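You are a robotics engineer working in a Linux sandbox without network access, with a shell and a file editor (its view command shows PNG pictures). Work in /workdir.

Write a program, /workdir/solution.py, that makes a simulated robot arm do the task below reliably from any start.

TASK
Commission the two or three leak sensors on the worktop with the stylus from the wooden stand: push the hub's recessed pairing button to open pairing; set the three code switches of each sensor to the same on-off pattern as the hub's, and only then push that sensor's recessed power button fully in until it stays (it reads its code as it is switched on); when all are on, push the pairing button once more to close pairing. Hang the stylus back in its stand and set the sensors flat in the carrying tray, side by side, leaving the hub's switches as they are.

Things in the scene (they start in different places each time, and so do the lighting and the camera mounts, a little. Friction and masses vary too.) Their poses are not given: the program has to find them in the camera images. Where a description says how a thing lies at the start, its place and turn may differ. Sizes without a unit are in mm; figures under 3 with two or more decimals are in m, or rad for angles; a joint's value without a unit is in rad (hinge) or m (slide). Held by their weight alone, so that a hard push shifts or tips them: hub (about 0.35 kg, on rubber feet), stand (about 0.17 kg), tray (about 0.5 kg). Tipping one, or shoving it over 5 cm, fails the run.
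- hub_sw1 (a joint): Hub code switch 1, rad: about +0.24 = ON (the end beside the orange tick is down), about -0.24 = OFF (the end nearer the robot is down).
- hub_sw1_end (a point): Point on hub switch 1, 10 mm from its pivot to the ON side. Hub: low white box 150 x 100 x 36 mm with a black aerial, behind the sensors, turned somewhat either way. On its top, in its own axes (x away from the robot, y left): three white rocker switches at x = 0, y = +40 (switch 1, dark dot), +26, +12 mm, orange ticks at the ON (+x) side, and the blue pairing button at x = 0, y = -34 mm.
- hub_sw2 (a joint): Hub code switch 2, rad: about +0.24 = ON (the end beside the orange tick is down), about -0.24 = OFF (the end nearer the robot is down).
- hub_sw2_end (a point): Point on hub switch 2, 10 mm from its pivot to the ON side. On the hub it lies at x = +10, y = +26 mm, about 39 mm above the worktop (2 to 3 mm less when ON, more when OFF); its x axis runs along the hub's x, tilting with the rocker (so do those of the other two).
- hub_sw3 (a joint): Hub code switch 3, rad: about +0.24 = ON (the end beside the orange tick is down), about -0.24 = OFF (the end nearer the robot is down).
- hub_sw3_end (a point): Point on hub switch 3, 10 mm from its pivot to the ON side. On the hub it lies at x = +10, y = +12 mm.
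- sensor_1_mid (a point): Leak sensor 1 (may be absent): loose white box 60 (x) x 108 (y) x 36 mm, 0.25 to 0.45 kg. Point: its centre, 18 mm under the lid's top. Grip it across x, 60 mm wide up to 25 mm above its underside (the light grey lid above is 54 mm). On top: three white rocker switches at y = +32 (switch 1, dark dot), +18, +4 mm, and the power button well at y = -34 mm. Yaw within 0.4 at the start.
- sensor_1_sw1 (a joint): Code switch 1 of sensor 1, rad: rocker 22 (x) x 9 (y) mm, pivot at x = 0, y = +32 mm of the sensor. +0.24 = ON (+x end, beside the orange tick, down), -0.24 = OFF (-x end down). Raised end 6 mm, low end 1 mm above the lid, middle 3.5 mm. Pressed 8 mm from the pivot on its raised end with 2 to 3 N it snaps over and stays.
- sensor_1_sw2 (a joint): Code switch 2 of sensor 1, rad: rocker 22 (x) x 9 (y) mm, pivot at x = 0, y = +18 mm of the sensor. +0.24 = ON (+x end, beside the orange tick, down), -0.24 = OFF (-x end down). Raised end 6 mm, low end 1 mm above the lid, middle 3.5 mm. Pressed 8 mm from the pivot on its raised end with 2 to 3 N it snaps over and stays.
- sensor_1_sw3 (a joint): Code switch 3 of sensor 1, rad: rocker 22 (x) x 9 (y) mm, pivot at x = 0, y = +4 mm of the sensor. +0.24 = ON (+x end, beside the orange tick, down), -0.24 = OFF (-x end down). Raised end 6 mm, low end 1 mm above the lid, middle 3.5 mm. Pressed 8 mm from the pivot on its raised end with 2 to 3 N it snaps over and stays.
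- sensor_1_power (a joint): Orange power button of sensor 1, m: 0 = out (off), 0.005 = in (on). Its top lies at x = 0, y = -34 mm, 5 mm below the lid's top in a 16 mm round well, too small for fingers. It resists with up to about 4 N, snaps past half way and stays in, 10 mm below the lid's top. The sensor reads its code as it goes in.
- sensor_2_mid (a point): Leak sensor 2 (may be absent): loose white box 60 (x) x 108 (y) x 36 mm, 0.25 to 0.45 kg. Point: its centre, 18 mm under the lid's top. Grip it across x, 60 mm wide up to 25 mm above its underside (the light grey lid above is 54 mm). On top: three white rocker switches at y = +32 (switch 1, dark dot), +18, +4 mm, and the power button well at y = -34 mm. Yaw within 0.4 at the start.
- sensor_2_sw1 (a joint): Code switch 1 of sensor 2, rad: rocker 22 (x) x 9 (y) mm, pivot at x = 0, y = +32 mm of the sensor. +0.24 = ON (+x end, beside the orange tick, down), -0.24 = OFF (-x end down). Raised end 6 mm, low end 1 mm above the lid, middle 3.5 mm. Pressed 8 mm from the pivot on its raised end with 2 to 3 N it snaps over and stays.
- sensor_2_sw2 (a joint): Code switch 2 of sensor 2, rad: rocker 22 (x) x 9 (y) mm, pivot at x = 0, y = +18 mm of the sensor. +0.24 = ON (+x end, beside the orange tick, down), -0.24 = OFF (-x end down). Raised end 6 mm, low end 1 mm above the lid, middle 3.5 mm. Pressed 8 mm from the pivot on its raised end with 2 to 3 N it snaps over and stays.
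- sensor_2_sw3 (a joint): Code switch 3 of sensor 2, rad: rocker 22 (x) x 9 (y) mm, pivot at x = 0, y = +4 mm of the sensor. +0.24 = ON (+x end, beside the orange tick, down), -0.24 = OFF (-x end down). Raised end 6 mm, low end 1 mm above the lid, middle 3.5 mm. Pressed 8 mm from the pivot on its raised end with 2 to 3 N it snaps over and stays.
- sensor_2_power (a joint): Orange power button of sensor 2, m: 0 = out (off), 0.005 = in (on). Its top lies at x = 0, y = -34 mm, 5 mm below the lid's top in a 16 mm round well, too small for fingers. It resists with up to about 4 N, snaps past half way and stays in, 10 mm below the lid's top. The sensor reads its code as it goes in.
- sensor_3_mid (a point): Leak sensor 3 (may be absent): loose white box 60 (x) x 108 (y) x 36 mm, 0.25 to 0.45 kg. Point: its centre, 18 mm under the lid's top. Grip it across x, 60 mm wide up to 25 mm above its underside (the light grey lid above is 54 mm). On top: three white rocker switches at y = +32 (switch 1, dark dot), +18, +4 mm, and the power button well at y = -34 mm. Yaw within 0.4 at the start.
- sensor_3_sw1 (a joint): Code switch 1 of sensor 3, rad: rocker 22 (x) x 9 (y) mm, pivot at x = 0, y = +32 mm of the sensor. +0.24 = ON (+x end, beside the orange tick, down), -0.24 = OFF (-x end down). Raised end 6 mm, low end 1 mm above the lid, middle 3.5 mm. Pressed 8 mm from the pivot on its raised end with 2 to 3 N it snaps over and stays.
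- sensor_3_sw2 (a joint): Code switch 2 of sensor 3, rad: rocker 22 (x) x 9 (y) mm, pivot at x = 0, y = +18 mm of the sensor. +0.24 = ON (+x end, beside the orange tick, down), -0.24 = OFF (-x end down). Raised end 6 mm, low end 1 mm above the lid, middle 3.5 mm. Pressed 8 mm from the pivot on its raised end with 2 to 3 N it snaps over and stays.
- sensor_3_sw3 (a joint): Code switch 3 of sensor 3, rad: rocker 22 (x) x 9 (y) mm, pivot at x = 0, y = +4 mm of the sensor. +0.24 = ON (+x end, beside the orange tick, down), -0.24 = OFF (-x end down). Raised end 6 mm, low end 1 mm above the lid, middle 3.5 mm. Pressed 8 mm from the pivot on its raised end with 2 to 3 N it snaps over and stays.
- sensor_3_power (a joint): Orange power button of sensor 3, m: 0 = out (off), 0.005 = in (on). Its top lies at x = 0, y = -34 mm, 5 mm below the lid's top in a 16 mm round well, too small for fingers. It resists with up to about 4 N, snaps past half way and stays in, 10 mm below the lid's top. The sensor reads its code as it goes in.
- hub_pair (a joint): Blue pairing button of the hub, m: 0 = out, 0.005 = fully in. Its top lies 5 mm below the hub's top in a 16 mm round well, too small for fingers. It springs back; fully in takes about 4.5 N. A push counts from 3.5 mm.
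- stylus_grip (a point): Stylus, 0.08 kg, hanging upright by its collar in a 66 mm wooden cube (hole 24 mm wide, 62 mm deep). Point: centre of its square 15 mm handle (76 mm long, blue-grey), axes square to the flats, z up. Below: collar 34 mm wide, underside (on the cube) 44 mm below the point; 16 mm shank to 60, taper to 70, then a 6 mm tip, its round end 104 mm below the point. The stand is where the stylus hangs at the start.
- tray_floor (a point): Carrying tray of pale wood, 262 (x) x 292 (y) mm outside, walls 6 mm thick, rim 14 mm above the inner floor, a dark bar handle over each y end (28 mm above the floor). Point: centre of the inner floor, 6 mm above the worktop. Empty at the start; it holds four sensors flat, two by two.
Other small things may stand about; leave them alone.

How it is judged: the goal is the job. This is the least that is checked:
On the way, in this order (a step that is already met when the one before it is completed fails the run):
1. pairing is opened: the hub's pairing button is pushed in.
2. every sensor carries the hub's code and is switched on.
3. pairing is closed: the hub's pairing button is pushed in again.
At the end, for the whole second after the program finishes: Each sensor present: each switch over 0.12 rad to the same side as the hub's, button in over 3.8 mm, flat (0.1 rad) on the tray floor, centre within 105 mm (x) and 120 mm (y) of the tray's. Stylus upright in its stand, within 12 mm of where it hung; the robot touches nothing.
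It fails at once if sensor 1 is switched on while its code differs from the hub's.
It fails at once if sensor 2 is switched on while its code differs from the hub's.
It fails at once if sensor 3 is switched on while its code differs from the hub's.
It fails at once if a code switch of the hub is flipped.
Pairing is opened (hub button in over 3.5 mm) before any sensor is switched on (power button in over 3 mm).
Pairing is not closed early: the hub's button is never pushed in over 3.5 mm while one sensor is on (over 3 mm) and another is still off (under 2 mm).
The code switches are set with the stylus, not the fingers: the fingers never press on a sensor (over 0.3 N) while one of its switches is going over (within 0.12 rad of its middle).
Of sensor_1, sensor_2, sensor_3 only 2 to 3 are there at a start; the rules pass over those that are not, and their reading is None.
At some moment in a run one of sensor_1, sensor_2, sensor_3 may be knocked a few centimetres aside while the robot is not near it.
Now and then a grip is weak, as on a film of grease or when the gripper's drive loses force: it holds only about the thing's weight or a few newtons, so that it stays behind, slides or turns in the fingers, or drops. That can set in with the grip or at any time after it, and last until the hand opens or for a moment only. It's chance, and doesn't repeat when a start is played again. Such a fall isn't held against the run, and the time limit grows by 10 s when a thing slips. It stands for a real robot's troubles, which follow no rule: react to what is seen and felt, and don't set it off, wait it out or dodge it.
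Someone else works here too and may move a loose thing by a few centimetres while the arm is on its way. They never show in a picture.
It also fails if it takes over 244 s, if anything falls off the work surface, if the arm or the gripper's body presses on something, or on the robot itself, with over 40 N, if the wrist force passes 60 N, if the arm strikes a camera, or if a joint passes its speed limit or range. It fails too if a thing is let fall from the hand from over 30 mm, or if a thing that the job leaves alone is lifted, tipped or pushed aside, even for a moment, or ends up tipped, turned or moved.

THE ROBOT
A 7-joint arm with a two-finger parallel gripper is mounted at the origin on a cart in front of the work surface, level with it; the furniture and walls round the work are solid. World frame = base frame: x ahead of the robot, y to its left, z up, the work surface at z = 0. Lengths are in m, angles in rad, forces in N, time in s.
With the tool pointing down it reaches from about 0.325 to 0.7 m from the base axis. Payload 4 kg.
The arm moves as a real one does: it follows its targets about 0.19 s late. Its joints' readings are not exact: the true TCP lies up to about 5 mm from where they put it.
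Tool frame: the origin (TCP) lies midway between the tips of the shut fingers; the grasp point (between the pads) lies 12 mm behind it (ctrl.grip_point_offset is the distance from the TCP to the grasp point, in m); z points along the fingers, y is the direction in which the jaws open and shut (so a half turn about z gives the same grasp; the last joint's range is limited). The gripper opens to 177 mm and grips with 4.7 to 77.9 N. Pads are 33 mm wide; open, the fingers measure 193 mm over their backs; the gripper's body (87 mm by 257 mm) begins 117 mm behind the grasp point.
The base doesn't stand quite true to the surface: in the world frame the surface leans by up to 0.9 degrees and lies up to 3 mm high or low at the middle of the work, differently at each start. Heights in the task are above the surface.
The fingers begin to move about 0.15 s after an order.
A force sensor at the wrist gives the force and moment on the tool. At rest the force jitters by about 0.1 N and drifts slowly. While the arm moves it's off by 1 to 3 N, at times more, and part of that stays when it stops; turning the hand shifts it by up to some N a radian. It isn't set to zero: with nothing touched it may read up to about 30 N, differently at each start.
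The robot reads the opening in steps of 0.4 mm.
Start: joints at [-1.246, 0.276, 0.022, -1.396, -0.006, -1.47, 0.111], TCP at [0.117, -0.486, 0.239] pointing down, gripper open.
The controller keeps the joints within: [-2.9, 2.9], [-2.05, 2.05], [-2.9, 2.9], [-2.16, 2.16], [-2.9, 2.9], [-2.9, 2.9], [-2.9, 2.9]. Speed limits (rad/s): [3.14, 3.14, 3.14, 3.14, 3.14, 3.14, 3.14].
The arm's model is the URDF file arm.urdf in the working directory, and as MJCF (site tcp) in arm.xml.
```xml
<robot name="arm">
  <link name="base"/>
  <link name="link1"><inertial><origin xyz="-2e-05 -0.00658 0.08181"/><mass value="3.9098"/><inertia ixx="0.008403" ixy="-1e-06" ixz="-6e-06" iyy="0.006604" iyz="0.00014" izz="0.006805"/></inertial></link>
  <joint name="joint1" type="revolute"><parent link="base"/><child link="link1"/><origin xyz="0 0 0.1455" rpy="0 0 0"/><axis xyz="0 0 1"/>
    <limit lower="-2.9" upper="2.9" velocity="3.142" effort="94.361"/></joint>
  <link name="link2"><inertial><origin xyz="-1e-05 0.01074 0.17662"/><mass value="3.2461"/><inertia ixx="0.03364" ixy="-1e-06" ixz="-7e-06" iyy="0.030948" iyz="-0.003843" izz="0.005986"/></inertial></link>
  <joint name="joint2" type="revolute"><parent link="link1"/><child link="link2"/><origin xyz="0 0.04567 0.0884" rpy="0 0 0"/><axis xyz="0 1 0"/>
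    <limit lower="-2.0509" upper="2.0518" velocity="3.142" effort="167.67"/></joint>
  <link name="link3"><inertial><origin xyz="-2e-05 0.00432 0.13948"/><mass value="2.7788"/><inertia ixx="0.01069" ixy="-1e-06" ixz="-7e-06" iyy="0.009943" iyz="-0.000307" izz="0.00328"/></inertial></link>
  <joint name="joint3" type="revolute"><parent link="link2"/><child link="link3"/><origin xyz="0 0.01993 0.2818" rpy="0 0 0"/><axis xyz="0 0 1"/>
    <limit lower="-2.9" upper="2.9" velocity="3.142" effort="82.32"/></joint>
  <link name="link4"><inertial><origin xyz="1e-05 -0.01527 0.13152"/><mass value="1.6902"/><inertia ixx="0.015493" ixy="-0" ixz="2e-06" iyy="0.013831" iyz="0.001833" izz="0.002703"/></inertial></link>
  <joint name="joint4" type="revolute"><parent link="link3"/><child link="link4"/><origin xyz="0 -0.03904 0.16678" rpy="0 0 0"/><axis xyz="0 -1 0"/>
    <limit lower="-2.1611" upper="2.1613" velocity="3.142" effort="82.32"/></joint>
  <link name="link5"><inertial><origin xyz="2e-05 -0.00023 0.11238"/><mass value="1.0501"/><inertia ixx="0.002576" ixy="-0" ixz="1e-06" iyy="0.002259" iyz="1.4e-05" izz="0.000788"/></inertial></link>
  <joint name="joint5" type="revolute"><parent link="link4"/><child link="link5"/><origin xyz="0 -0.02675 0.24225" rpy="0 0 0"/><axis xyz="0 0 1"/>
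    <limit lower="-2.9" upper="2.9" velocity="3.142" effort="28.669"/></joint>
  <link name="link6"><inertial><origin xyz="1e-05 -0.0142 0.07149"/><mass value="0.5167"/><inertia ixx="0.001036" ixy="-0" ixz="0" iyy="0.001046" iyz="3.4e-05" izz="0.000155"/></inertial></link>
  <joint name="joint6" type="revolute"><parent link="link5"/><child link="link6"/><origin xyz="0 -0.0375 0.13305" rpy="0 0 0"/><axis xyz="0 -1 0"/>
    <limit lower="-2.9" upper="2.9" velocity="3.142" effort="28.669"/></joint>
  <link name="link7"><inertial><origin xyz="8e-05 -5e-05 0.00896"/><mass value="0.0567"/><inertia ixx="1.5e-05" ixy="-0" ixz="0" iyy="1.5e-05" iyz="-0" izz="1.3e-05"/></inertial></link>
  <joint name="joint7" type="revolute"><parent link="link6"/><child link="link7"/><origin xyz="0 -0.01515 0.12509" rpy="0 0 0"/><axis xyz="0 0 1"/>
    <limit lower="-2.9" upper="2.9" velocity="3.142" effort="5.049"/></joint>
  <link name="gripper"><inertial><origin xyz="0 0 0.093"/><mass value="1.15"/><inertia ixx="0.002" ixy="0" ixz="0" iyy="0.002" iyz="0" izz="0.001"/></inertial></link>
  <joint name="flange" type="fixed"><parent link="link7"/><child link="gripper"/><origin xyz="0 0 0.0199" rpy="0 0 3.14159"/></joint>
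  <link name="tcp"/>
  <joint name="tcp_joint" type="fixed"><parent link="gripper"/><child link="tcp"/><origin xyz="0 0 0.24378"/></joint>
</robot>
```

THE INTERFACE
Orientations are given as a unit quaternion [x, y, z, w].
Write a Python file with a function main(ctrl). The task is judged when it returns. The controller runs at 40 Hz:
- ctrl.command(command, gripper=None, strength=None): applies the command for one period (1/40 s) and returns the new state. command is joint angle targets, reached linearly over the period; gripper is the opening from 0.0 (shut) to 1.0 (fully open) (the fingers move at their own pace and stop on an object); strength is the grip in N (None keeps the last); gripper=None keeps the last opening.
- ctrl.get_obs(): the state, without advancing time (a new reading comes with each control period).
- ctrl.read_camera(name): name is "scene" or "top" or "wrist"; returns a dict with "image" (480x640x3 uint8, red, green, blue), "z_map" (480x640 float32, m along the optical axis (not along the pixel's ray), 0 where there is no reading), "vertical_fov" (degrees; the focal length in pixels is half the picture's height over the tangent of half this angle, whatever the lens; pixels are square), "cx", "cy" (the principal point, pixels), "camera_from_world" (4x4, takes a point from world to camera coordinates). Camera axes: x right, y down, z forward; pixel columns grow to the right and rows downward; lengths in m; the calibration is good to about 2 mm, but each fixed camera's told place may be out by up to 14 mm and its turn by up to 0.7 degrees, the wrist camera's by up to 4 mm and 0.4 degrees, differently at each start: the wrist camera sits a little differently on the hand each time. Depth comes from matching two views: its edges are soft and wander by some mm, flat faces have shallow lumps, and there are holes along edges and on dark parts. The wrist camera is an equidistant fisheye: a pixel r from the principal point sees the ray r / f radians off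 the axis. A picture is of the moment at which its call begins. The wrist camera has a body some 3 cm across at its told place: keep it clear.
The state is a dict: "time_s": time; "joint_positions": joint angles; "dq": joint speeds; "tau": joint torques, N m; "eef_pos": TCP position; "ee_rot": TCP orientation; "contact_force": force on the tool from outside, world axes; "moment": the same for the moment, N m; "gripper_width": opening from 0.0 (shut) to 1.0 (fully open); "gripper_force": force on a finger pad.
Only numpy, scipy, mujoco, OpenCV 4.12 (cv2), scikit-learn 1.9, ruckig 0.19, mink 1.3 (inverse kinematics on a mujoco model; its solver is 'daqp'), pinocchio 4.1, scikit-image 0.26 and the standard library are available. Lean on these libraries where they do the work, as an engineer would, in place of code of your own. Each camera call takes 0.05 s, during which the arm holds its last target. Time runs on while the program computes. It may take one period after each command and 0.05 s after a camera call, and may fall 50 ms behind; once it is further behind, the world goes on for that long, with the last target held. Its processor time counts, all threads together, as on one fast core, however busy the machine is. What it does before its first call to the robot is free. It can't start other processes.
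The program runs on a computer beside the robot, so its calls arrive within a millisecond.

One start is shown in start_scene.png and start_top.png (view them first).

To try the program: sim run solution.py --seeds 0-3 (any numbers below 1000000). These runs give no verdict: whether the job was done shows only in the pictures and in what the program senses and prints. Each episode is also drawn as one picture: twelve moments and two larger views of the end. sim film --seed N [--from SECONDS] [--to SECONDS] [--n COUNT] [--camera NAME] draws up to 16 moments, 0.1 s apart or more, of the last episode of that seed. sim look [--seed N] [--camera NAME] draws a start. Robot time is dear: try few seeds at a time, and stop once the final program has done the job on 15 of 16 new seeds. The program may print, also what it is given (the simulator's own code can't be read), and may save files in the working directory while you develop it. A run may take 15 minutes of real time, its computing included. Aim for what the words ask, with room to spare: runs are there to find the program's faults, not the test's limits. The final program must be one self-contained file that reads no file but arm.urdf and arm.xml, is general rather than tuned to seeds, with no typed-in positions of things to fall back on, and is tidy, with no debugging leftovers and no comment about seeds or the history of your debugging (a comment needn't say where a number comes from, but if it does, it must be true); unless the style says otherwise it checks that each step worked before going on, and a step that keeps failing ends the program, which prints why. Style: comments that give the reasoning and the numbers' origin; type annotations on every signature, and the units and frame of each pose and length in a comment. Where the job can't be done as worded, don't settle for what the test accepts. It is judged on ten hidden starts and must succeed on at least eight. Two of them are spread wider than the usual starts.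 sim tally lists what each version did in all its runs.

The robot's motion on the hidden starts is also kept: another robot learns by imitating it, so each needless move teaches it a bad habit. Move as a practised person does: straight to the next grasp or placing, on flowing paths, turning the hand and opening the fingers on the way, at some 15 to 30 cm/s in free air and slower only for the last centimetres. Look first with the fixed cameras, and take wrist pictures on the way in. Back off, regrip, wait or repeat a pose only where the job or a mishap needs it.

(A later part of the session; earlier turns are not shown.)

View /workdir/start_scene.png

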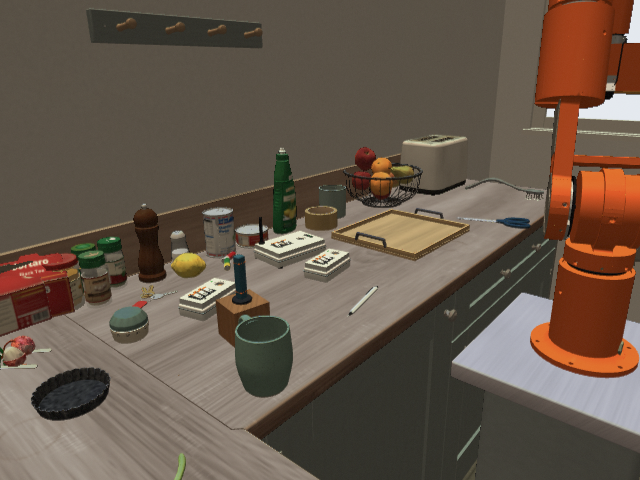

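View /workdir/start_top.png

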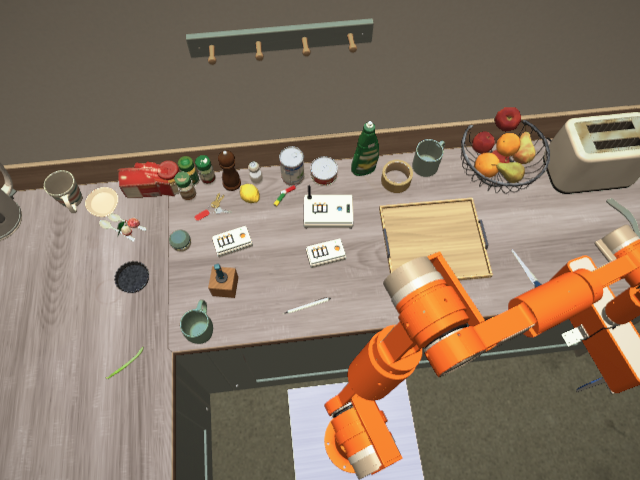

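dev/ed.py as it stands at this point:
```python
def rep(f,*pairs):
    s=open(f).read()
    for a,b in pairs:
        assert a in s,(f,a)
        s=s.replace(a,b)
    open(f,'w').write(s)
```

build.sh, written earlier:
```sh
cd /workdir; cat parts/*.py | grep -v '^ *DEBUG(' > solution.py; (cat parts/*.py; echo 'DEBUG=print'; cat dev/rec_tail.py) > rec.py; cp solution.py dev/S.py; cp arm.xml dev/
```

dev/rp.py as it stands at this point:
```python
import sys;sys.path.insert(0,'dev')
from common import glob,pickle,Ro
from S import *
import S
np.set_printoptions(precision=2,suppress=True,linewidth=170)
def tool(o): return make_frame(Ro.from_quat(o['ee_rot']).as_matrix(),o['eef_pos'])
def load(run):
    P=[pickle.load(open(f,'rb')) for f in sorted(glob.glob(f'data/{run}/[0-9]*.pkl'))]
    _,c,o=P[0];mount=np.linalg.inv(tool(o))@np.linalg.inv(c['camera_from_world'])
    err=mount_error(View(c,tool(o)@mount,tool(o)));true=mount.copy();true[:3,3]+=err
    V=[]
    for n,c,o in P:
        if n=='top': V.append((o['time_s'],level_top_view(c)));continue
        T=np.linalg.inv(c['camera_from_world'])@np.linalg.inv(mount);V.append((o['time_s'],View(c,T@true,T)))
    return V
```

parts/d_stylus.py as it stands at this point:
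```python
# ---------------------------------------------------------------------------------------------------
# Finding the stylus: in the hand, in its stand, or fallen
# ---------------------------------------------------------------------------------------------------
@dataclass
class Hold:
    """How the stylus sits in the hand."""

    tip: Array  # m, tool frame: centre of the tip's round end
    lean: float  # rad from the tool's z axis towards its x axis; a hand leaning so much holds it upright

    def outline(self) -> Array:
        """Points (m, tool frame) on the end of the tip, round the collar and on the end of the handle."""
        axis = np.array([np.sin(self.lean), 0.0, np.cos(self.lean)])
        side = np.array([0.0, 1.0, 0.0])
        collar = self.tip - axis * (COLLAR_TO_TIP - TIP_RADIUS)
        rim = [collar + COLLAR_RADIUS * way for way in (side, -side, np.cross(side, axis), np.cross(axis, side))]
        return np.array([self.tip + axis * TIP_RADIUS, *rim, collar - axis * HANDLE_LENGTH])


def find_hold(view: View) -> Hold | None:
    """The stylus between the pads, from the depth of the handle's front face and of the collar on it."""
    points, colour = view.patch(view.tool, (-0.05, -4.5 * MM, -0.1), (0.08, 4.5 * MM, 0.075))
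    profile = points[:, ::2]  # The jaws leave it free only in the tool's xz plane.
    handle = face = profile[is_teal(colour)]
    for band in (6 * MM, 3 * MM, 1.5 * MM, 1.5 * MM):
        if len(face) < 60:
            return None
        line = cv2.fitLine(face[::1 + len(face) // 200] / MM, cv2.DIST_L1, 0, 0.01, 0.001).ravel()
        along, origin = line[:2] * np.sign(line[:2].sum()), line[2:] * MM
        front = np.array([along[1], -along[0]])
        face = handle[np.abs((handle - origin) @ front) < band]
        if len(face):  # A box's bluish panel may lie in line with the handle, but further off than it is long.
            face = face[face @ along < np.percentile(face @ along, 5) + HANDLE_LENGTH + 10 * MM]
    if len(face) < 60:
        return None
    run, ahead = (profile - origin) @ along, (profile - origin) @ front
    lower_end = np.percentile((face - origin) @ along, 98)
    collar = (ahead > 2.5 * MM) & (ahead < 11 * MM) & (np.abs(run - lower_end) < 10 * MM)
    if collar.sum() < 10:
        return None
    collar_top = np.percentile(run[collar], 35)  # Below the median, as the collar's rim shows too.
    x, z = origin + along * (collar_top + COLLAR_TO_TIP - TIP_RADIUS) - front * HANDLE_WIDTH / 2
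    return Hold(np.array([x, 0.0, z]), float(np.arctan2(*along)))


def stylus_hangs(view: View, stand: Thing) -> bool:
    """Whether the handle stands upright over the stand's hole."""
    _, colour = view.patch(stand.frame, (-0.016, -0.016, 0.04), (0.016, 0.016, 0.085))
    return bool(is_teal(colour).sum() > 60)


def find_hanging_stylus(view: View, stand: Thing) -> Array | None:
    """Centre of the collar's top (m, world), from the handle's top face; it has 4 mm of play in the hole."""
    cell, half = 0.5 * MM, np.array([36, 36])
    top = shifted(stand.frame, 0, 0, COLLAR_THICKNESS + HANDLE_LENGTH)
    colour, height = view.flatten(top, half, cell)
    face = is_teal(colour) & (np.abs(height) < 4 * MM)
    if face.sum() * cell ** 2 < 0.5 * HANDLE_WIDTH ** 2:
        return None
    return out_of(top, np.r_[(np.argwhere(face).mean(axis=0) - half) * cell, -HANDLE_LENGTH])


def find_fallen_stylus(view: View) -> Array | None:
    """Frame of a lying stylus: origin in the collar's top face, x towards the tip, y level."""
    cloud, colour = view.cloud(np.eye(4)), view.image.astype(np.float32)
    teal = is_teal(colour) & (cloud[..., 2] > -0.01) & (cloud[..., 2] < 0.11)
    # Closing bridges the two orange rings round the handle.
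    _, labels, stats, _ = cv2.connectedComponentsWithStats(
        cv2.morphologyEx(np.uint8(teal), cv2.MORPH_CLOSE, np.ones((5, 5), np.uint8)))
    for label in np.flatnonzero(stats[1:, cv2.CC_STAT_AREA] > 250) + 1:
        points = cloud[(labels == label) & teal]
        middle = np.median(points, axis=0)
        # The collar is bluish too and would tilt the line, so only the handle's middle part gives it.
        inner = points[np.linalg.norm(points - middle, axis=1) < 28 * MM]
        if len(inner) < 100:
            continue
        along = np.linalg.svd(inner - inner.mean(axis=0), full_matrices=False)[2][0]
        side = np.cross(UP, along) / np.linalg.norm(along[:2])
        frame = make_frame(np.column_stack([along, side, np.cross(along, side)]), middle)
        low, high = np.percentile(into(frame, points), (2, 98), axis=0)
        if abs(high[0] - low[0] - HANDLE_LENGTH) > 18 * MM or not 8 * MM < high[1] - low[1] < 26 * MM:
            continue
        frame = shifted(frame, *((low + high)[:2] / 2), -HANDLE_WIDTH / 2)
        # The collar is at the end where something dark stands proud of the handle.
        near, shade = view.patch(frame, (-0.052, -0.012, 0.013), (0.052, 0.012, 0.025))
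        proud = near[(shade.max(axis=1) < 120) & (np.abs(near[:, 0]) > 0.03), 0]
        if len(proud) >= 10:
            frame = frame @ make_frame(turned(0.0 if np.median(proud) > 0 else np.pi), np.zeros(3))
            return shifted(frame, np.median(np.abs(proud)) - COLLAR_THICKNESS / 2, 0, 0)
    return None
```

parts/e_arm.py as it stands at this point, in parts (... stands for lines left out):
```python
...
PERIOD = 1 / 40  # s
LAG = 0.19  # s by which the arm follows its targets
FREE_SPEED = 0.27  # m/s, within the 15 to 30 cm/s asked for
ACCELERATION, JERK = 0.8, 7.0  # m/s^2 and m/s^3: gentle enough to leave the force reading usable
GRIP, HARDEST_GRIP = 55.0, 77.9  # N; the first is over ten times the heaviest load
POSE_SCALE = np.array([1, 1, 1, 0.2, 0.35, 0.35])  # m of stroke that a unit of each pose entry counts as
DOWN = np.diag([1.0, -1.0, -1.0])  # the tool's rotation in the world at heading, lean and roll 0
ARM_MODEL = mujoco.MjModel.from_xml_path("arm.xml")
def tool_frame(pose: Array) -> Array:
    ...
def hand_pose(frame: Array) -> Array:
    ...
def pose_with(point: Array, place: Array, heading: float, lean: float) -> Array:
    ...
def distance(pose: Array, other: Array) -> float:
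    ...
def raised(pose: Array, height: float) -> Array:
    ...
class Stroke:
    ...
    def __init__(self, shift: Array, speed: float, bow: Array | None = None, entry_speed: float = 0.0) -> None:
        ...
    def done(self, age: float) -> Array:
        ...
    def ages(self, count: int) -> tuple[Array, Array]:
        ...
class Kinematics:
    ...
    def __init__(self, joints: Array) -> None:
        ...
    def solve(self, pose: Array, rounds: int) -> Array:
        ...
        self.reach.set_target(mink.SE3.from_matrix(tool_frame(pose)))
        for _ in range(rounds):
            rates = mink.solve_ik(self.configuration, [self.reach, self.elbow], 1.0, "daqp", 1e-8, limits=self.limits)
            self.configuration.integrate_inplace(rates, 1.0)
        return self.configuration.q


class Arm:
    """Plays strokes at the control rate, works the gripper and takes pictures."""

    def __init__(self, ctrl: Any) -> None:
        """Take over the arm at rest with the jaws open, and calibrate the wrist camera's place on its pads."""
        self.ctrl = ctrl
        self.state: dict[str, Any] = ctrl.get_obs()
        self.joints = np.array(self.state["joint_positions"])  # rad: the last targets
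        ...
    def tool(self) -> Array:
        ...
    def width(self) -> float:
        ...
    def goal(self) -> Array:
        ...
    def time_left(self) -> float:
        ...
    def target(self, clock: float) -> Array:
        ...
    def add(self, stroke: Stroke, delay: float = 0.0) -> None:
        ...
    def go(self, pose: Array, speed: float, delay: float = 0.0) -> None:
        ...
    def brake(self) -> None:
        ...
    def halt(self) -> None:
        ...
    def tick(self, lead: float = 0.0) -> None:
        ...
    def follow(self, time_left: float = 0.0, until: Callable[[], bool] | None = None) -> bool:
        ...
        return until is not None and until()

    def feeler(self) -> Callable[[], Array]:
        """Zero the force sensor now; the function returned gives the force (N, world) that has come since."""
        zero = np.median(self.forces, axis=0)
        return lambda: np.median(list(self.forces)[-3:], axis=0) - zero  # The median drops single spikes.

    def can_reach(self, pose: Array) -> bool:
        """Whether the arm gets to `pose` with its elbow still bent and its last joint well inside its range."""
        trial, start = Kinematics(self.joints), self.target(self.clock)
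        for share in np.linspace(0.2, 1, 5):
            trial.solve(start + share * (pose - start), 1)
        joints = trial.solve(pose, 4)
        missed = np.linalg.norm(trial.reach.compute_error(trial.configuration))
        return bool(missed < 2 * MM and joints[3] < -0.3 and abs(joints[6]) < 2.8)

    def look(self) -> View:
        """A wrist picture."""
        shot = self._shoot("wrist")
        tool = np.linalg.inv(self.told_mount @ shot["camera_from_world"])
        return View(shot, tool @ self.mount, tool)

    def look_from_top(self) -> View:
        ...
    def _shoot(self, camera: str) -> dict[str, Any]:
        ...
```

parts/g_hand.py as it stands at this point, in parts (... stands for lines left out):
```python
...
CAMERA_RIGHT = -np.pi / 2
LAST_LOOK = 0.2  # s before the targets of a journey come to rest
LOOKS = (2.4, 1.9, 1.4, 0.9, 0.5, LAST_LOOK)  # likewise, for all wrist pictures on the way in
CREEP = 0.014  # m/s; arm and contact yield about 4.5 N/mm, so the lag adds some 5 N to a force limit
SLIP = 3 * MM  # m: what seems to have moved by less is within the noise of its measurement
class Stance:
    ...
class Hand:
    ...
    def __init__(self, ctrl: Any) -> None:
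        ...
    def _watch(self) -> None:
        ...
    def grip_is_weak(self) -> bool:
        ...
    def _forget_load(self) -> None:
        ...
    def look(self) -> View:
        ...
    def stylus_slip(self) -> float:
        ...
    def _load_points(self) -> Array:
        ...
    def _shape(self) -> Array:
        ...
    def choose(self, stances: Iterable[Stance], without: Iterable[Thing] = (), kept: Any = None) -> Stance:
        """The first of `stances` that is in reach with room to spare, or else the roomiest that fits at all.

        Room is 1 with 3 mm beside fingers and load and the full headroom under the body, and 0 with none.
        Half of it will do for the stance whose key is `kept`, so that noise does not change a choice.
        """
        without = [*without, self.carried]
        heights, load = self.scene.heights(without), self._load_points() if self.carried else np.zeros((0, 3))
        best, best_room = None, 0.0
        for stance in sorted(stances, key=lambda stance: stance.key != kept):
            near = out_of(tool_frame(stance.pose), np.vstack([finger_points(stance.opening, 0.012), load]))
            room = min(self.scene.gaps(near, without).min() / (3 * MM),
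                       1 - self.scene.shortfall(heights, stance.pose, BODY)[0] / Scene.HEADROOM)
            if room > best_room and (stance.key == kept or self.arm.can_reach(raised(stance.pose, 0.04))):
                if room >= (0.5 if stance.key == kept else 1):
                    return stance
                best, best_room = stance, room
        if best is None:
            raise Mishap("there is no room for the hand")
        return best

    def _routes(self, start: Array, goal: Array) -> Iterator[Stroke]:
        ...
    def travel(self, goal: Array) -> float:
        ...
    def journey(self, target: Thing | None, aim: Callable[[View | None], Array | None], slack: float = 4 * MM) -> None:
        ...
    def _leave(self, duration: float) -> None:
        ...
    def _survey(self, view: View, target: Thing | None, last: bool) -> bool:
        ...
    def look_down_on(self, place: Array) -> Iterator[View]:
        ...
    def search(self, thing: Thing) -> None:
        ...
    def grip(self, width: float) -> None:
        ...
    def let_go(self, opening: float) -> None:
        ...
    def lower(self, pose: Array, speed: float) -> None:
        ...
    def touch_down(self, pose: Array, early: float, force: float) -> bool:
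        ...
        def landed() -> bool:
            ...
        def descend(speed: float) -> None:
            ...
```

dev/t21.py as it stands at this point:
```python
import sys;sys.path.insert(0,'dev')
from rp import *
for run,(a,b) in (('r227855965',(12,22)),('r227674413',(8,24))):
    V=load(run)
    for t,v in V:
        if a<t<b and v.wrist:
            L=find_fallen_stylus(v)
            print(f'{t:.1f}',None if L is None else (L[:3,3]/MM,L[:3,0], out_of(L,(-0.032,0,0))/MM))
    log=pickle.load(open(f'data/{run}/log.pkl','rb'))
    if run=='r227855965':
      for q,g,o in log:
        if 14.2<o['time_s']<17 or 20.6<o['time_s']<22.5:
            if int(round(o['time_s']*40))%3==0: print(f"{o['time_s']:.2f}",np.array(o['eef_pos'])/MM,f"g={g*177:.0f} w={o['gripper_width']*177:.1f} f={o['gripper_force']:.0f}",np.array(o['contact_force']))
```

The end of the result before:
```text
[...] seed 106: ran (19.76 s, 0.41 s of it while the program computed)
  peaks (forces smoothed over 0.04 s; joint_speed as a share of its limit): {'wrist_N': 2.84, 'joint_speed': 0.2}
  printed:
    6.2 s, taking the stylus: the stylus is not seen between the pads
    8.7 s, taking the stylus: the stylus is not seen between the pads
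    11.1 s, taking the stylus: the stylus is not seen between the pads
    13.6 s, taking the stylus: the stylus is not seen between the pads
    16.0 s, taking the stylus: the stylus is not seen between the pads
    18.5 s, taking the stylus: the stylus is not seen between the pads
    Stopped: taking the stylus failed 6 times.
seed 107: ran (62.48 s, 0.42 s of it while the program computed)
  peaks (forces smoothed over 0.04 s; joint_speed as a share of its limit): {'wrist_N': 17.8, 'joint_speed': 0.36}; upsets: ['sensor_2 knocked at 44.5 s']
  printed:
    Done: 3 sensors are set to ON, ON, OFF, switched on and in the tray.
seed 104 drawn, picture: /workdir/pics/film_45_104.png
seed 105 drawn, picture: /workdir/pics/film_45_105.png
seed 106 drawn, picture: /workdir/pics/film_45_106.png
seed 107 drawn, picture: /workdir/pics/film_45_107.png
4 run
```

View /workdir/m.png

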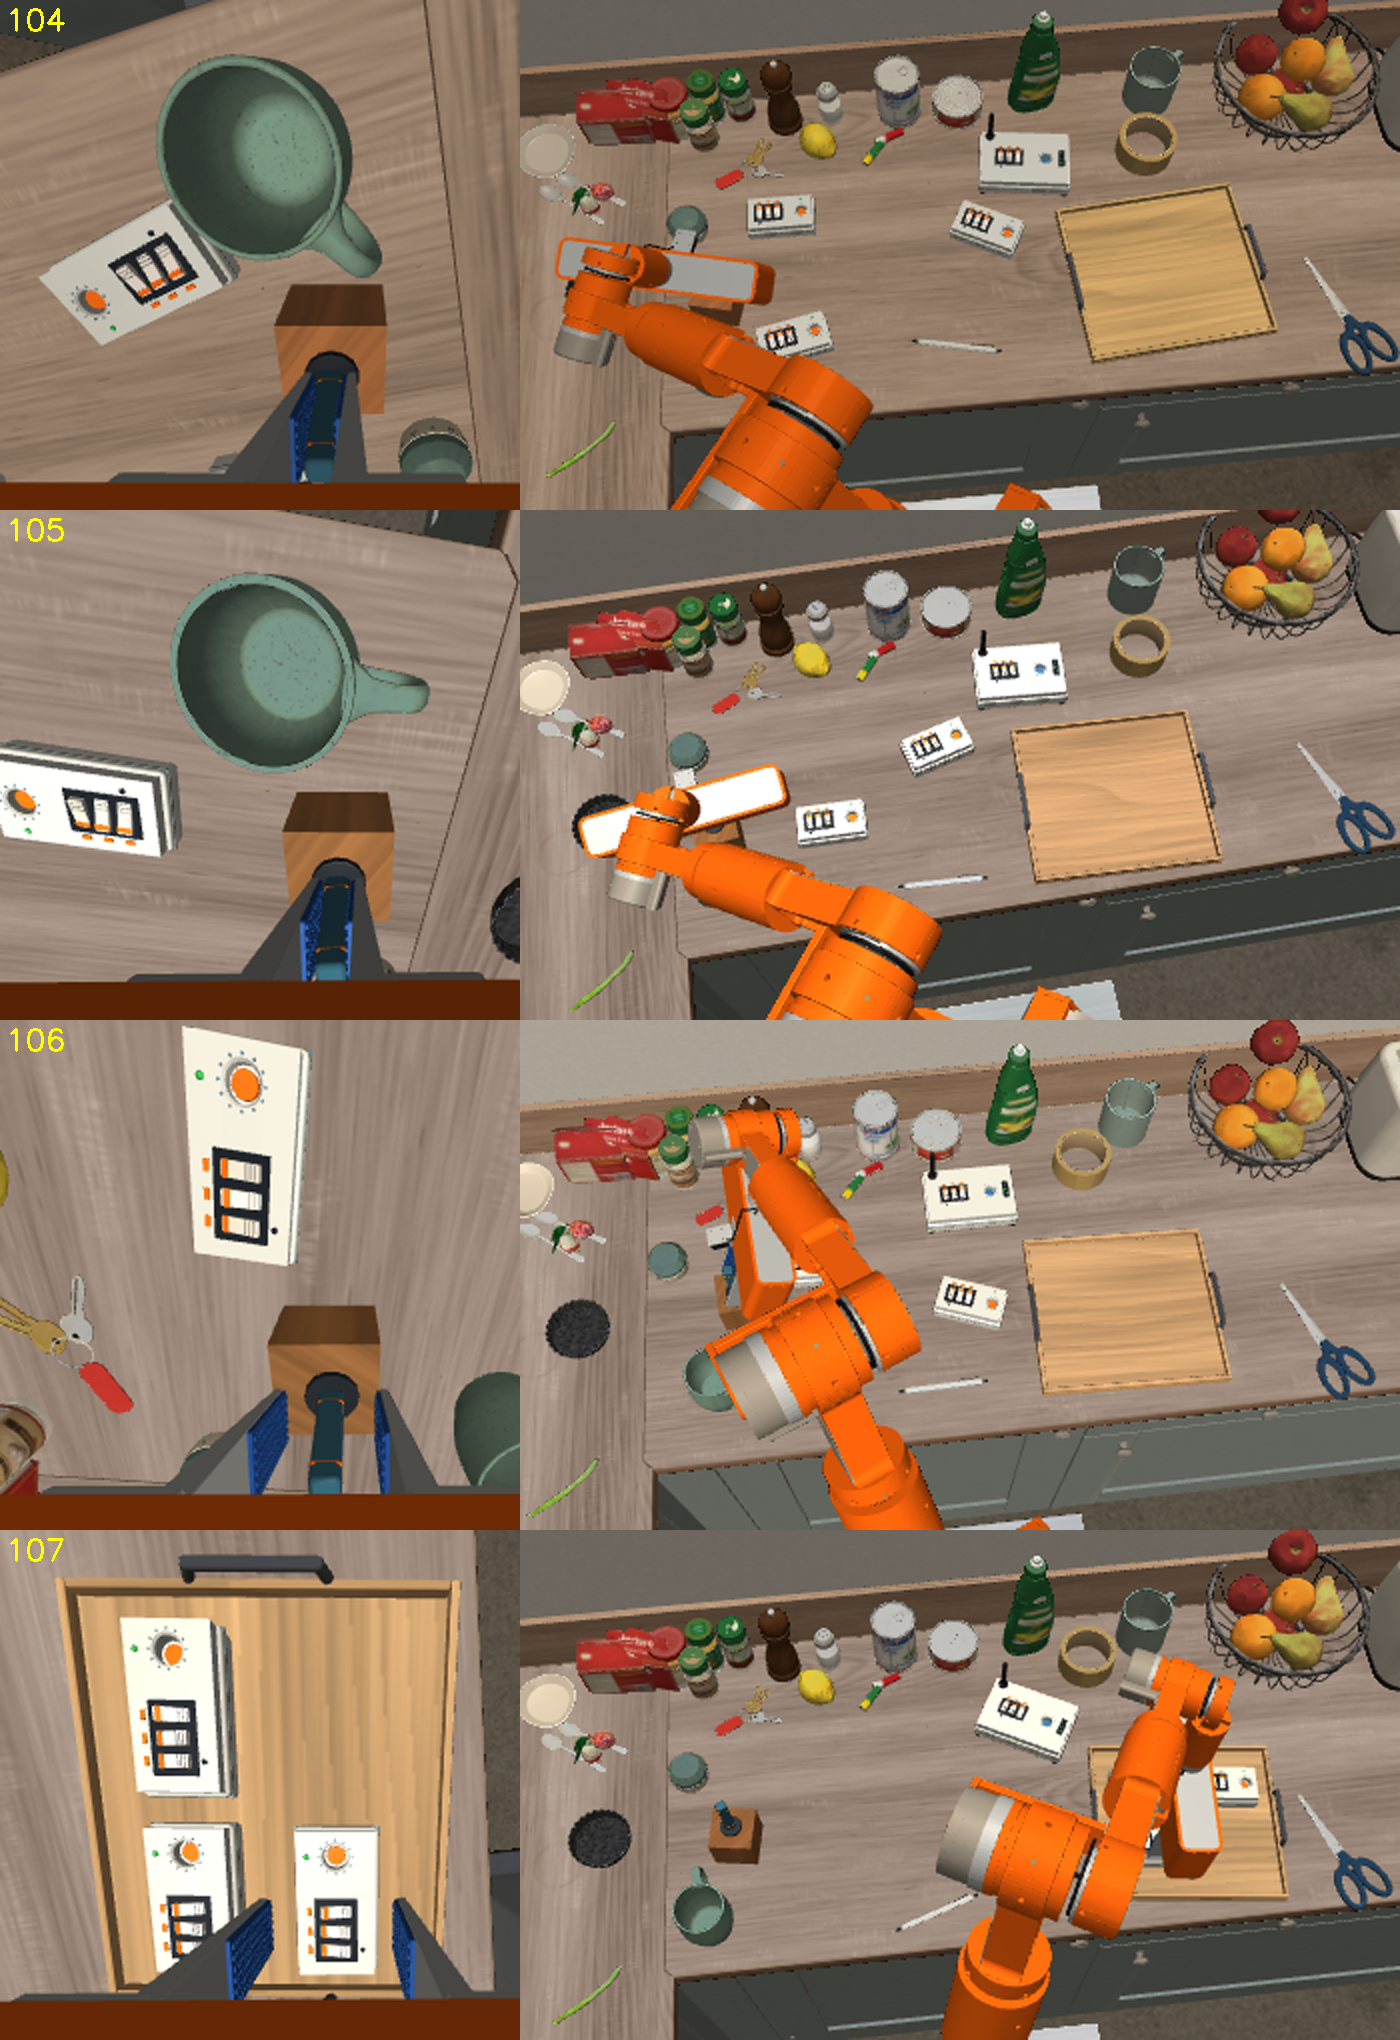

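```bash
cd /workdir && sed 's/^TRIES = 6/TRIES = 1/' rec.py > rec1.py; sim run rec1.py --seeds 104-106; rm rec1.py
```

```text
seed 104: ran (8.77 s, 0.42 s of it while the program computed)
  peaks (forces smoothed over 0.04 s; joint_speed as a share of its limit): {'wrist_N': 5.61, 'joint_speed': 0.16}
  printed:
        stand t=5.4 left=0.73 [14.09 -5.24  2.71 -4.54  0.    0.  ]
    7.4 s, opening pairing: there is no room for the hand
    Stopped: opening pairing failed 1 times.
    saved /workdir/data/r229936608 9 end 7.425
seed 105: ran (9.11 s, 0.53 s of it while the program computed)
  peaks (forces smoothed over 0.04 s; joint_speed as a share of its limit): {'wrist_N': 5.68, 'joint_speed': 0.2}; upsets: ['sensor_1 was moved 29 mm at 7.1 s']
  printed:
        stand t=5.6 left=0.74 [-17.43 -10.86   3.54   6.84   0.     0.  ]
    7.6 s, opening pairing: there is no room for the hand
    Stopped: opening pairing failed 1 times.
    saved /workdir/data/r229939814 10 end 7.6
seed 106: ran (7.51 s, 0.41 s of it while the program computed)
  peaks (forces smoothed over 0.04 s; joint_speed as a share of its limit): {'wrist_N': 2.84, 'joint_speed': 0.2}
  printed:
        stand t=3.9 left=0.74 [ 4.4  11.91  4.07  0.97  0.    0.  ]
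    6.2 s, taking the stylus: the stylus is not seen between the pads
    Stopped: taking the stylus failed 1 times.
    saved /workdir/data/r229931986 9 end 6.2083
seed 104 drawn, picture: /workdir/pics/film_48_104.png
seed 105 drawn, picture: /workdir/pics/film_48_105.png
seed 106 drawn, picture: /workdir/pics/film_48_106.png
3 run
```

```bash
cd /workdir && cat > dev/t31.py <<'E'
import sys;sys.path.insert(0,'dev')
from rp import *
class C:
    grip_point_offset=.012
    def __init__(s,P): s.P=P
    def get_obs(s): return s.P[0][2]
    def read_camera(s,n): return next(c for m,c,o in s.P if m==n)
for run in sys.argv[1:]:
    P=[pickle.load(open(f,'rb')) for f in sorted(glob.glob(f'data/{run}/[0-9]*.pkl'))]
    job=Job(C(P));h=job.hand;st=h.scene.stand;print(run,st.place,st.yaw)
    heights=h.scene.heights([None])
    for side in range(4):
        pose=pose_with(job.grasp_point,st.place+UP*.032,st.yaw+side*np.pi/2,STYLUS_LEAN)
        near=out_of(tool_frame(pose),finger_points(.05,.012))
        tr=Kinematics(h.arm.joints);start=h.arm.target(0);g=raised(pose,.04)
        for share in np.linspace(.2,1,5): tr.solve(start+share*(g-start),1)
        q=tr.solve(g,4)
        print(side,pose,'gap',h.scene.gaps(near,[None]).min()/MM,'short',h.scene.shortfall(heights,pose,BODY)/MM,h.arm.can_reach(g),q,np.linalg.norm(tr.reach.compute_error(tr.configuration)))
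E
python dev/t31.py r229936608 r229939814 r229931986; python - <<'E'
import sys;sys.path.insert(0,'dev')
from rp import *
V=load('r229931986');t,v=V[-1]
points, colour = v.patch(v.tool, (-0.05, -4.5 * MM, -0.1), (0.08, 4.5 * MM, 0.075))
im=np.full((900,700,3),255,np.uint8)
for p,c,k in zip(points,colour,is_teal(colour)): cv2.circle(im,(int(300+p[0]*4500),int(500+p[2]*4500)),2,(0,0,255) if k else tuple(map(int,c[::-1])),-1)
crop=cv2.resize(v.image[200:380,230:370,::-1],None,fx=5,fy=5,interpolation=0)
d=cv2.resize(cv2.applyColorMap(np.uint8(np.clip((v.depth[200:380,230:370]-.1)*1500,0,255)),2),None,fx=5,fy=5,interpolation=0)
cv2.imwrite('m.png',np.hstack([im,crop,d]));print(is_teal(colour).sum(),np.median(colour[is_teal(colour)],axis=0))
E
```

View /workdir/m.png

```text
r229936608 [0.47 0.39 0.07] -0.19428537368774418
0 [ 0.46  0.39  0.09 -0.19  0.35  0.  ] gap 11.999999999999945 short [-56.91] False [ 0.2   0.75  0.87 -1.09 -0.23 -1.66  1.15] 0.0038768550919247064
1 [0.47 0.39 0.09 1.38 0.35 0.  ] gap 11.999999999999938 short [-56.91] True [ 0.42  0.82  1.   -1.07 -0.71 -1.89 -0.13] 0.0017694870542127954
2 [0.47 0.39 0.09 2.95 0.35 0.  ] gap 11.999999999999938 short [-56.91] True [ 0.12  0.45  1.19 -1.8  -0.82 -1.24 -1.38] 0.00026710070096264837
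3 [ 0.47  0.4   0.09 -1.77  0.35  0.  ] gap 11.999999999999938 short [-56.91] False [-0.11  0.21  0.8  -1.93  0.22 -0.66  2.25] 0.16782699081472846
r229939814 [0.48 0.41 0.07] 0.11851554393768304
0 [0.48 0.41 0.09 0.12 0.35 0.  ] gap 11.99999999999996 short [-56.91] False [ 0.31  0.86  0.9  -0.89 -0.37 -1.84  0.9 ] 0.013017212139223267
1 [0.48 0.41 0.09 1.69 0.35 0.  ] gap 11.999999999999941 short [-56.91] True [ 0.45  0.82  1.01 -1.09 -0.8  -1.86 -0.4 ] 0.0016856613971909435
2 [0.49 0.41 0.09 3.26 0.35 0.  ] gap 11.99999999999996 short [-56.91] True [ 0.01  0.45  1.26 -1.83 -0.84 -1.13 -1.69] 0.0003097963616408391
3 [ 0.48  0.41  0.09 -1.45  0.35  0.  ] gap 11.999999999999952 short [-56.91] False [ 0.06  0.38  0.71 -1.66  0.05 -0.91  2.15] 0.08258858867536836
r229931986 [0.53 0.31 0.07] 0.10008693218231196
0 [0.52 0.31 0.09 0.1  0.35 0.  ] gap 11.999999999999934 short [-56.91] True [ 0.17  0.84  0.84 -0.91 -0.36 -1.85  0.74] 0.0007062463142655412
1 [0.53 0.3  0.09 1.67 0.35 0.  ] gap 11.99999999999992 short [-56.91] True [ 0.26  0.72  0.96 -1.26 -0.75 -1.74 -0.51] 0.00015173912951717882
2 [0.53 0.31 0.09 3.24 0.35 0.  ] gap 11.999999999999934 short [-56.91] True [-0.25  0.35  1.27 -1.93 -0.74 -0.99 -1.89] 0.0007435374561272905
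3 [ 0.53  0.31  0.09 -1.47  0.35  0.  ] gap 11.99999999999992 short [-56.91] True [-0.02  0.44  0.63 -1.52  0.07 -1.1   1.98] 0.0006703740435730452
963 [39. 51. 59.]
```

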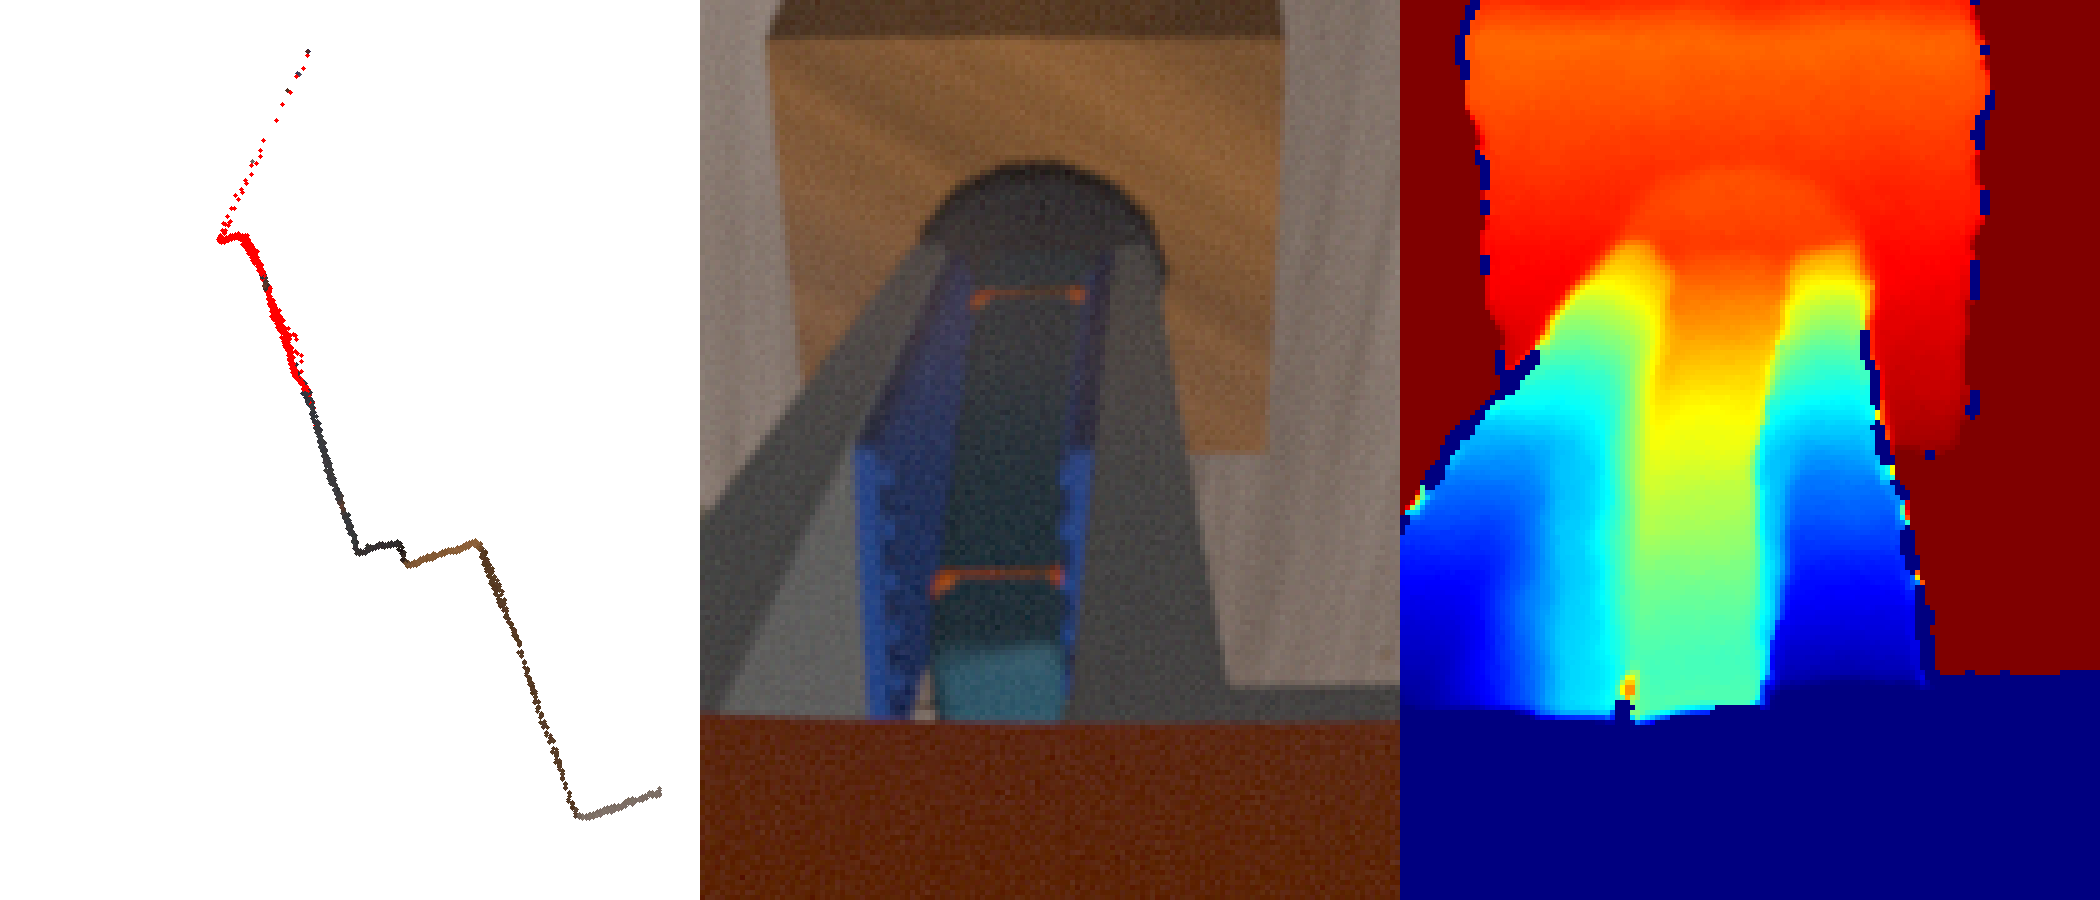

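```bash
cd /workdir && cp dev/S.py dev/S_old.py && python - <<'E'
import sys,re;sys.path.insert(0,'dev')
from ed import rep
s=open('parts/d_stylus.py').read()
a=s.index('def find_hold(');b=s.index('def stylus_hangs(')
s=s[:a]+'''def find_hold(view: View) -> Hold | None:
    """The stylus between the pads, from the depth of the handle's front face and of the collar on it.

    Colour is not used, since the reflection of a lamp can turn the handle grey.
    """
    points, _ = view.patch(view.tool, (-0.05, -4.5 * MM, -0.1), (0.08, 4.5 * MM, 0.075))
    profile = points[:, ::2]  # The jaws leave it free only in the tool's xz plane.
    # The face is the longest straight stretch, counted in cells of 1 mm, within 40 mm of the grasp point.
    cells = np.unique(np.round(profile[np.hypot(profile[:, 0], profile[:, 1] + 0.012) < 0.04] / MM), axis=0)
    lines = cv2.HoughLinesPointSet(cells[:, None], 1, 15, -40, 40, 1.5, -1.9, 0.5, 0.02) if len(cells) else None
    if lines is None:
        return None
    _, offset, angle = lines[0, 0]
    along = np.array([-np.sin(angle), np.cos(angle)])
    origin = offset * MM * np.array([along[1], -along[0]])
    for band in (2.5 * MM, 1.5 * MM, 1.5 * MM):
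        front = np.array([along[1], -along[0]])
        run, ahead = profile @ along, (profile - origin) @ front
        # Going along the face from the pads, the collar is the first dense bunch of points in front of it.
        proud = np.sort(run[(ahead > 4.5 * MM) & (ahead < 11 * MM) & (run > -0.01)])
        bunches = proud[:-20][proud[20:] - proud[:-20] < 2 * MM]
        if not len(bunches):
            return None
        face = profile[(np.abs(ahead) < band) & (np.abs(run - bunches[0] + HANDLE_LENGTH / 2) < 34 * MM)]
        if len(face) < 60:
            return None
        line = cv2.fitLine(face[::1 + len(face) // 200] / MM, cv2.DIST_L1, 0, 0.01, 0.001).ravel()
        along, origin = line[:2] * np.sign(line[:2] @ along), line[2:] * MM
    collar = profile[(ahead > 2.5 * MM) & (ahead < 11 * MM) & (np.abs(run - bunches[0] - 3 * MM) < 7 * MM)]
    collar_top = np.percentile((collar - origin) @ along, 35)  # Below the median, as the collar's rim shows too.
    x, z = origin + along * (collar_top + COLLAR_TO_TIP - TIP_RADIUS) - front * HANDLE_WIDTH / 2
    return Hold(np.array([x, 0.0, z]), float(np.arctan2(*along)))


'''+s[b:]
open('parts/d_stylus.py','w').write(s)
rep('parts/d_stylus.py',('''    colour, height = view.flatten(top, half, cell)
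    face = is_teal(colour) & (np.abs(height) < 4 * MM)
''','''    face = np.abs(view.flatten(top, half, cell)[1]) < 4 * MM
'''))
rep('parts/e_arm.py',
('''    def can_reach(self, pose: Array) -> bool:
        """Whether the arm gets to `pose` with its elbow still bent and its last joint well inside its range."""
        trial, start = Kinematics(self.joints), self.target(self.clock)
        for share in np.linspace(0.2, 1, 5):
            trial.solve(start + share * (pose - start), 1)
        joints = trial.solve(pose, 4)
        missed = np.linalg.norm(trial.reach.compute_error(trial.configuration))
        return bool(missed < 2 * MM and joints[3] < -0.3 and abs(joints[6]) < 2.8)

''',''),
('''class Arm:
''','''def can_reach(pose: Array) -> bool:
    """Whether the arm gets to a hand pose with its elbow still bent and its last joint well inside its range."""
    bearing = np.arctan2(pose[1], pose[0])
    # The solver starts from a half-bent arm that already points the right way, and so needs few rounds.
    trial = Kinematics(np.array([bearing, 0.5, 0, -1.5, 0, -1.1, np.clip(bearing - pose[3], -2.8, 2.8)]))
    for _ in range(8):
        joints = trial.solve(pose, 2)
        if np.linalg.norm(trial.reach.compute_error(trial.configuration)) < MM:
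            return bool(joints[3] < -0.3 and abs(joints[6]) < 2.8)
    return False


class Arm:
'''))
rep('parts/g_hand.py',('self.arm.can_reach(','can_reach('))
E
sh build.sh
cat > dev/t32.py <<'E'
import sys,time;sys.path.insert(0,'dev')
from rp import *
import S_old
for run in sys.argv[1:]:
    V=load(run);log=pickle.load(open(f'data/{run}/log.pkl','rb'))
    T=np.array([o['time_s'] for _,_,o in log]);W=np.array([o['gripper_width']*177 for _,_,o in log]);F=np.array([o['gripper_force'] for _,_,o in log])
    N=[];O=[];ts=[];dt=[]
    for t,v in V:
        i=min(np.searchsorted(T,t-1e-6),len(T)-1)
        if not v.wrist or F[i]<3 or not 11<W[i]<20: continue
        t0=time.process_time();a=find_hold(v);dt.append(time.process_time()-t0);b=S_old.find_hold(v);ts.append(t)
        f=lambda h:[np.nan]*3 if h is None else [h.tip[0]/MM,h.tip[2]/MM,np.degrees(h.lean)]
        N.append(f(a));O.append(f(b))
    if not N: continue
    N,O=np.array(N),np.array(O);d=N-O
    print(run,len(N),f'{np.mean(dt)*1e3:.1f}ms none new/old',np.isnan(N[:,0]).sum(),np.isnan(O[:,0]).sum(),'med',np.nanmedian(N,0),'diff',np.nanmedian(d,0),'sd new',np.nanstd(N,0),'old',np.nanstd(O,0))
    for t,n,o in zip(ts,N,O):
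        if not np.abs(n-o)[:2].max()<1.3: print('    ',f'{t:.1f}',n,o)
E
python dev/t32.py $(ls data | grep '^r' | tail -19) 2>&1 | grep -v -i warn
```

```bash
cd /workdir && sleep 5; cat > dev/t33.py <<'E'
import sys,time;sys.path.insert(0,'dev')
from rp import *
rng=np.random.default_rng(0);bad=0;n=0;dt=[]
for k in range(600):
    r=rng.uniform(.33,.8);b=rng.uniform(-.9,.9)
    pose=np.array([r*np.cos(b),r*np.sin(b),rng.uniform(.04,.18),b+rng.uniform(-3.1,3.1),np.radians(rng.choice([0,0,10,20,20,30,-10,-30,60])),0])
    t0=time.process_time();a=can_reach(pose);dt.append(time.process_time()-t0)
    tr=Kinematics(np.array([b,.5,0,-1.5,0,-1.1,np.clip(b-pose[3],-2.8,2.8)]));q=tr.solve(pose,250)
    e=np.linalg.norm(tr.reach.compute_error(tr.configuration));ref=e<1e-3 and q[3]<-.3 and abs(q[6])<2.8
    n+=ref
    if a!=ref: bad+=1;print(a,f'r={r:.2f}',pose,q,f'{e:.4f}')
print(n,bad,np.mean(dt),np.max(dt))
E
python dev/t33.py | tail -40
```

```text
  print(run,len(N),f'{np.mean(dt)*1e3:.1f}ms none new/old',np.isnan(N[:,0]).sum(),np.isnan(O[:,0]).sum(),'med',np.nanmedian(N,0),'diff',np.nanmedian(d,0),'sd new',np.nanstd(N,0),'old',np.nanstd(O,0))
  var = nanvar(a, axis=axis, dtype=dtype, out=out, ddof=ddof,
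r225945591 33 4.3ms none new/old 0 0 med [26.86 74.11 19.02] diff [-0.53  0.09 -0.33] sd new [0.36 0.12 0.18] old [0.35 0.11 0.18]
r225951015 48 4.5ms none new/old 0 0 med [27.24 74.3  19.38] diff [-0.15  0.03 -0.1 ] sd new [0.48 0.17 0.26] old [0.49 0.17 0.27]
r225972393 47 4.5ms none new/old 0 0 med [26.68 74.32 19.17] diff [-0.4   0.09 -0.24] sd new [0.35 0.15 0.19] old [0.35 0.15 0.19]
r226977050 47 4.8ms none new/old 0 0 med [29.14 73.55 19.92] diff [-0.14  0.05 -0.11] sd new [0.32 0.13 0.17] old [0.32 0.13 0.16]
r227037432 62 4.5ms none new/old 0 0 med [27.01 74.53 19.32] diff [-0.2   0.04 -0.13] sd new [0.42 0.17 0.23] old [0.43 0.17 0.23]
r227066765 69 4.3ms none new/old 0 0 med [27.11 74.27 19.24] diff [-0.32  0.07 -0.2 ] sd new [0.37 0.14 0.19] old [0.35 0.13 0.18]
r227348602 53 4.7ms none new/old 0 0 med [27.54 73.27 18.95] diff [-0.24  0.04 -0.17] sd new [0.81 0.35 0.19] old [0.81 0.35 0.19]
r227359764 41 4.4ms none new/old 0 0 med [27.37 73.66 19.48] diff [-0.42  0.08 -0.25] sd new [0.33 0.15 0.18] old [0.41 0.16 0.21]
r227364097 48 4.5ms none new/old 0 0 med [26.14 73.58 18.85] diff [-0.4   0.08 -0.24] sd new [0.35 0.14 0.18] old [0.32 0.14 0.16]
r227371343 52 4.3ms none new/old 0 0 med [27.29 74.12 19.25] diff [-0.3   0.07 -0.18] sd new [0.33 0.12 0.17] old [0.34 0.13 0.17]
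r227674413 61 4.5ms none new/old 0 0 med [25.97 73.7  18.82] diff [-0.21  0.04 -0.14] sd new [17.81  5.93 13.94] old [17.68  5.88 13.85]
r227855965 54 4.7ms none new/old 0 0 med [26.73 73.41 19.09] diff [-0.28  0.05 -0.17] sd new [19.24  6.15 15.17] old [19.08  6.1  15.07]
r228367160 48 4.6ms none new/old 0 0 med [28.55 73.15 19.65] diff [-0.38  0.08 -0.25] sd new [0.34 0.17 0.2 ] old [0.43 0.18 0.23]
r228619588 40 4.3ms none new/old 0 0 med [27.99 73.87 20.16] diff [-0.33  0.12 -0.21] sd new [0.39 0.14 0.2 ] old [0.35 0.15 0.19]
r228819631 52 4.5ms none new/old 0 0 med [27.28 73.53 19.18] diff [-0.71  0.14 -0.43] sd new [0.4  0.17 0.21] old [0.4  0.17 0.19]
r229248084 60 4.6ms none new/old 0 0 med [27.46 73.56 19.69] diff [-0.09  0.02 -0.06] sd new [0.37 0.2  0.21] old [0.41 0.21 0.23]
r229931986 1 5.3ms none new/old 0 1 med [27.04 74.02 19.24] diff [nan nan nan] sd new [0. 0. 0.] old [nan nan nan]
     6.0 [27.04 74.02 19.24] [nan nan nan]
r229936608 1 4.5ms none new/old 0 0 med [31.05 73.25 20.66] diff [ 0.12  0.23 -0.04] sd new [0. 0. 0.] old [0. 0. 0.]
r229939814 1 5.1ms none new/old 0 0 med [29.14 73.79 20.28] diff [-0.2   0.04 -0.13] sd new [0. 0. 0.] old [0. 0. 0.]
```

```text
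True r=0.79 [ 0.75  0.26  0.13  1.5  -0.17  0.  ] [ 0.32  1.08  0.   -0.28  0.16 -1.71 -1.15] 0.0000
True r=0.78 [ 0.78  0.09  0.08 -1.49  0.35  0.  ] [ 0.01  1.19  0.   -0.23  0.35 -1.74  1.55] 0.0000
True r=0.74 [ 0.57  0.47  0.11 -0.28  0.17  0.  ] [ 0.68  1.13  0.   -0.24  0.15 -1.87  1.  ] 0.0000
True r=0.44 [ 0.41 -0.18  0.09  2.32 -0.52  0.  ] [-0.45  0.68  0.   -1.29  0.18 -1.67 -2.8 ] 0.0000
True r=0.79 [ 0.57 -0.55  0.04 -2.53  0.    0.  ] [-0.7   1.19  0.   -0.3  -0.   -1.65  1.83] 0.0000
True r=0.67 [ 0.66 -0.16  0.08  2.56  1.05  0.  ] [ 0.75  0.9  -0.78 -2.04  0.67  0.38 -2.86] 0.0000
True r=0.72 [0.66 0.28 0.05 2.89 1.05 0.  ] [ 1.5   1.32 -1.06 -1.88 -0.97  0.02 -0.73] 0.0591
464 7 0.001693533249999997 0.003139261000000282
```

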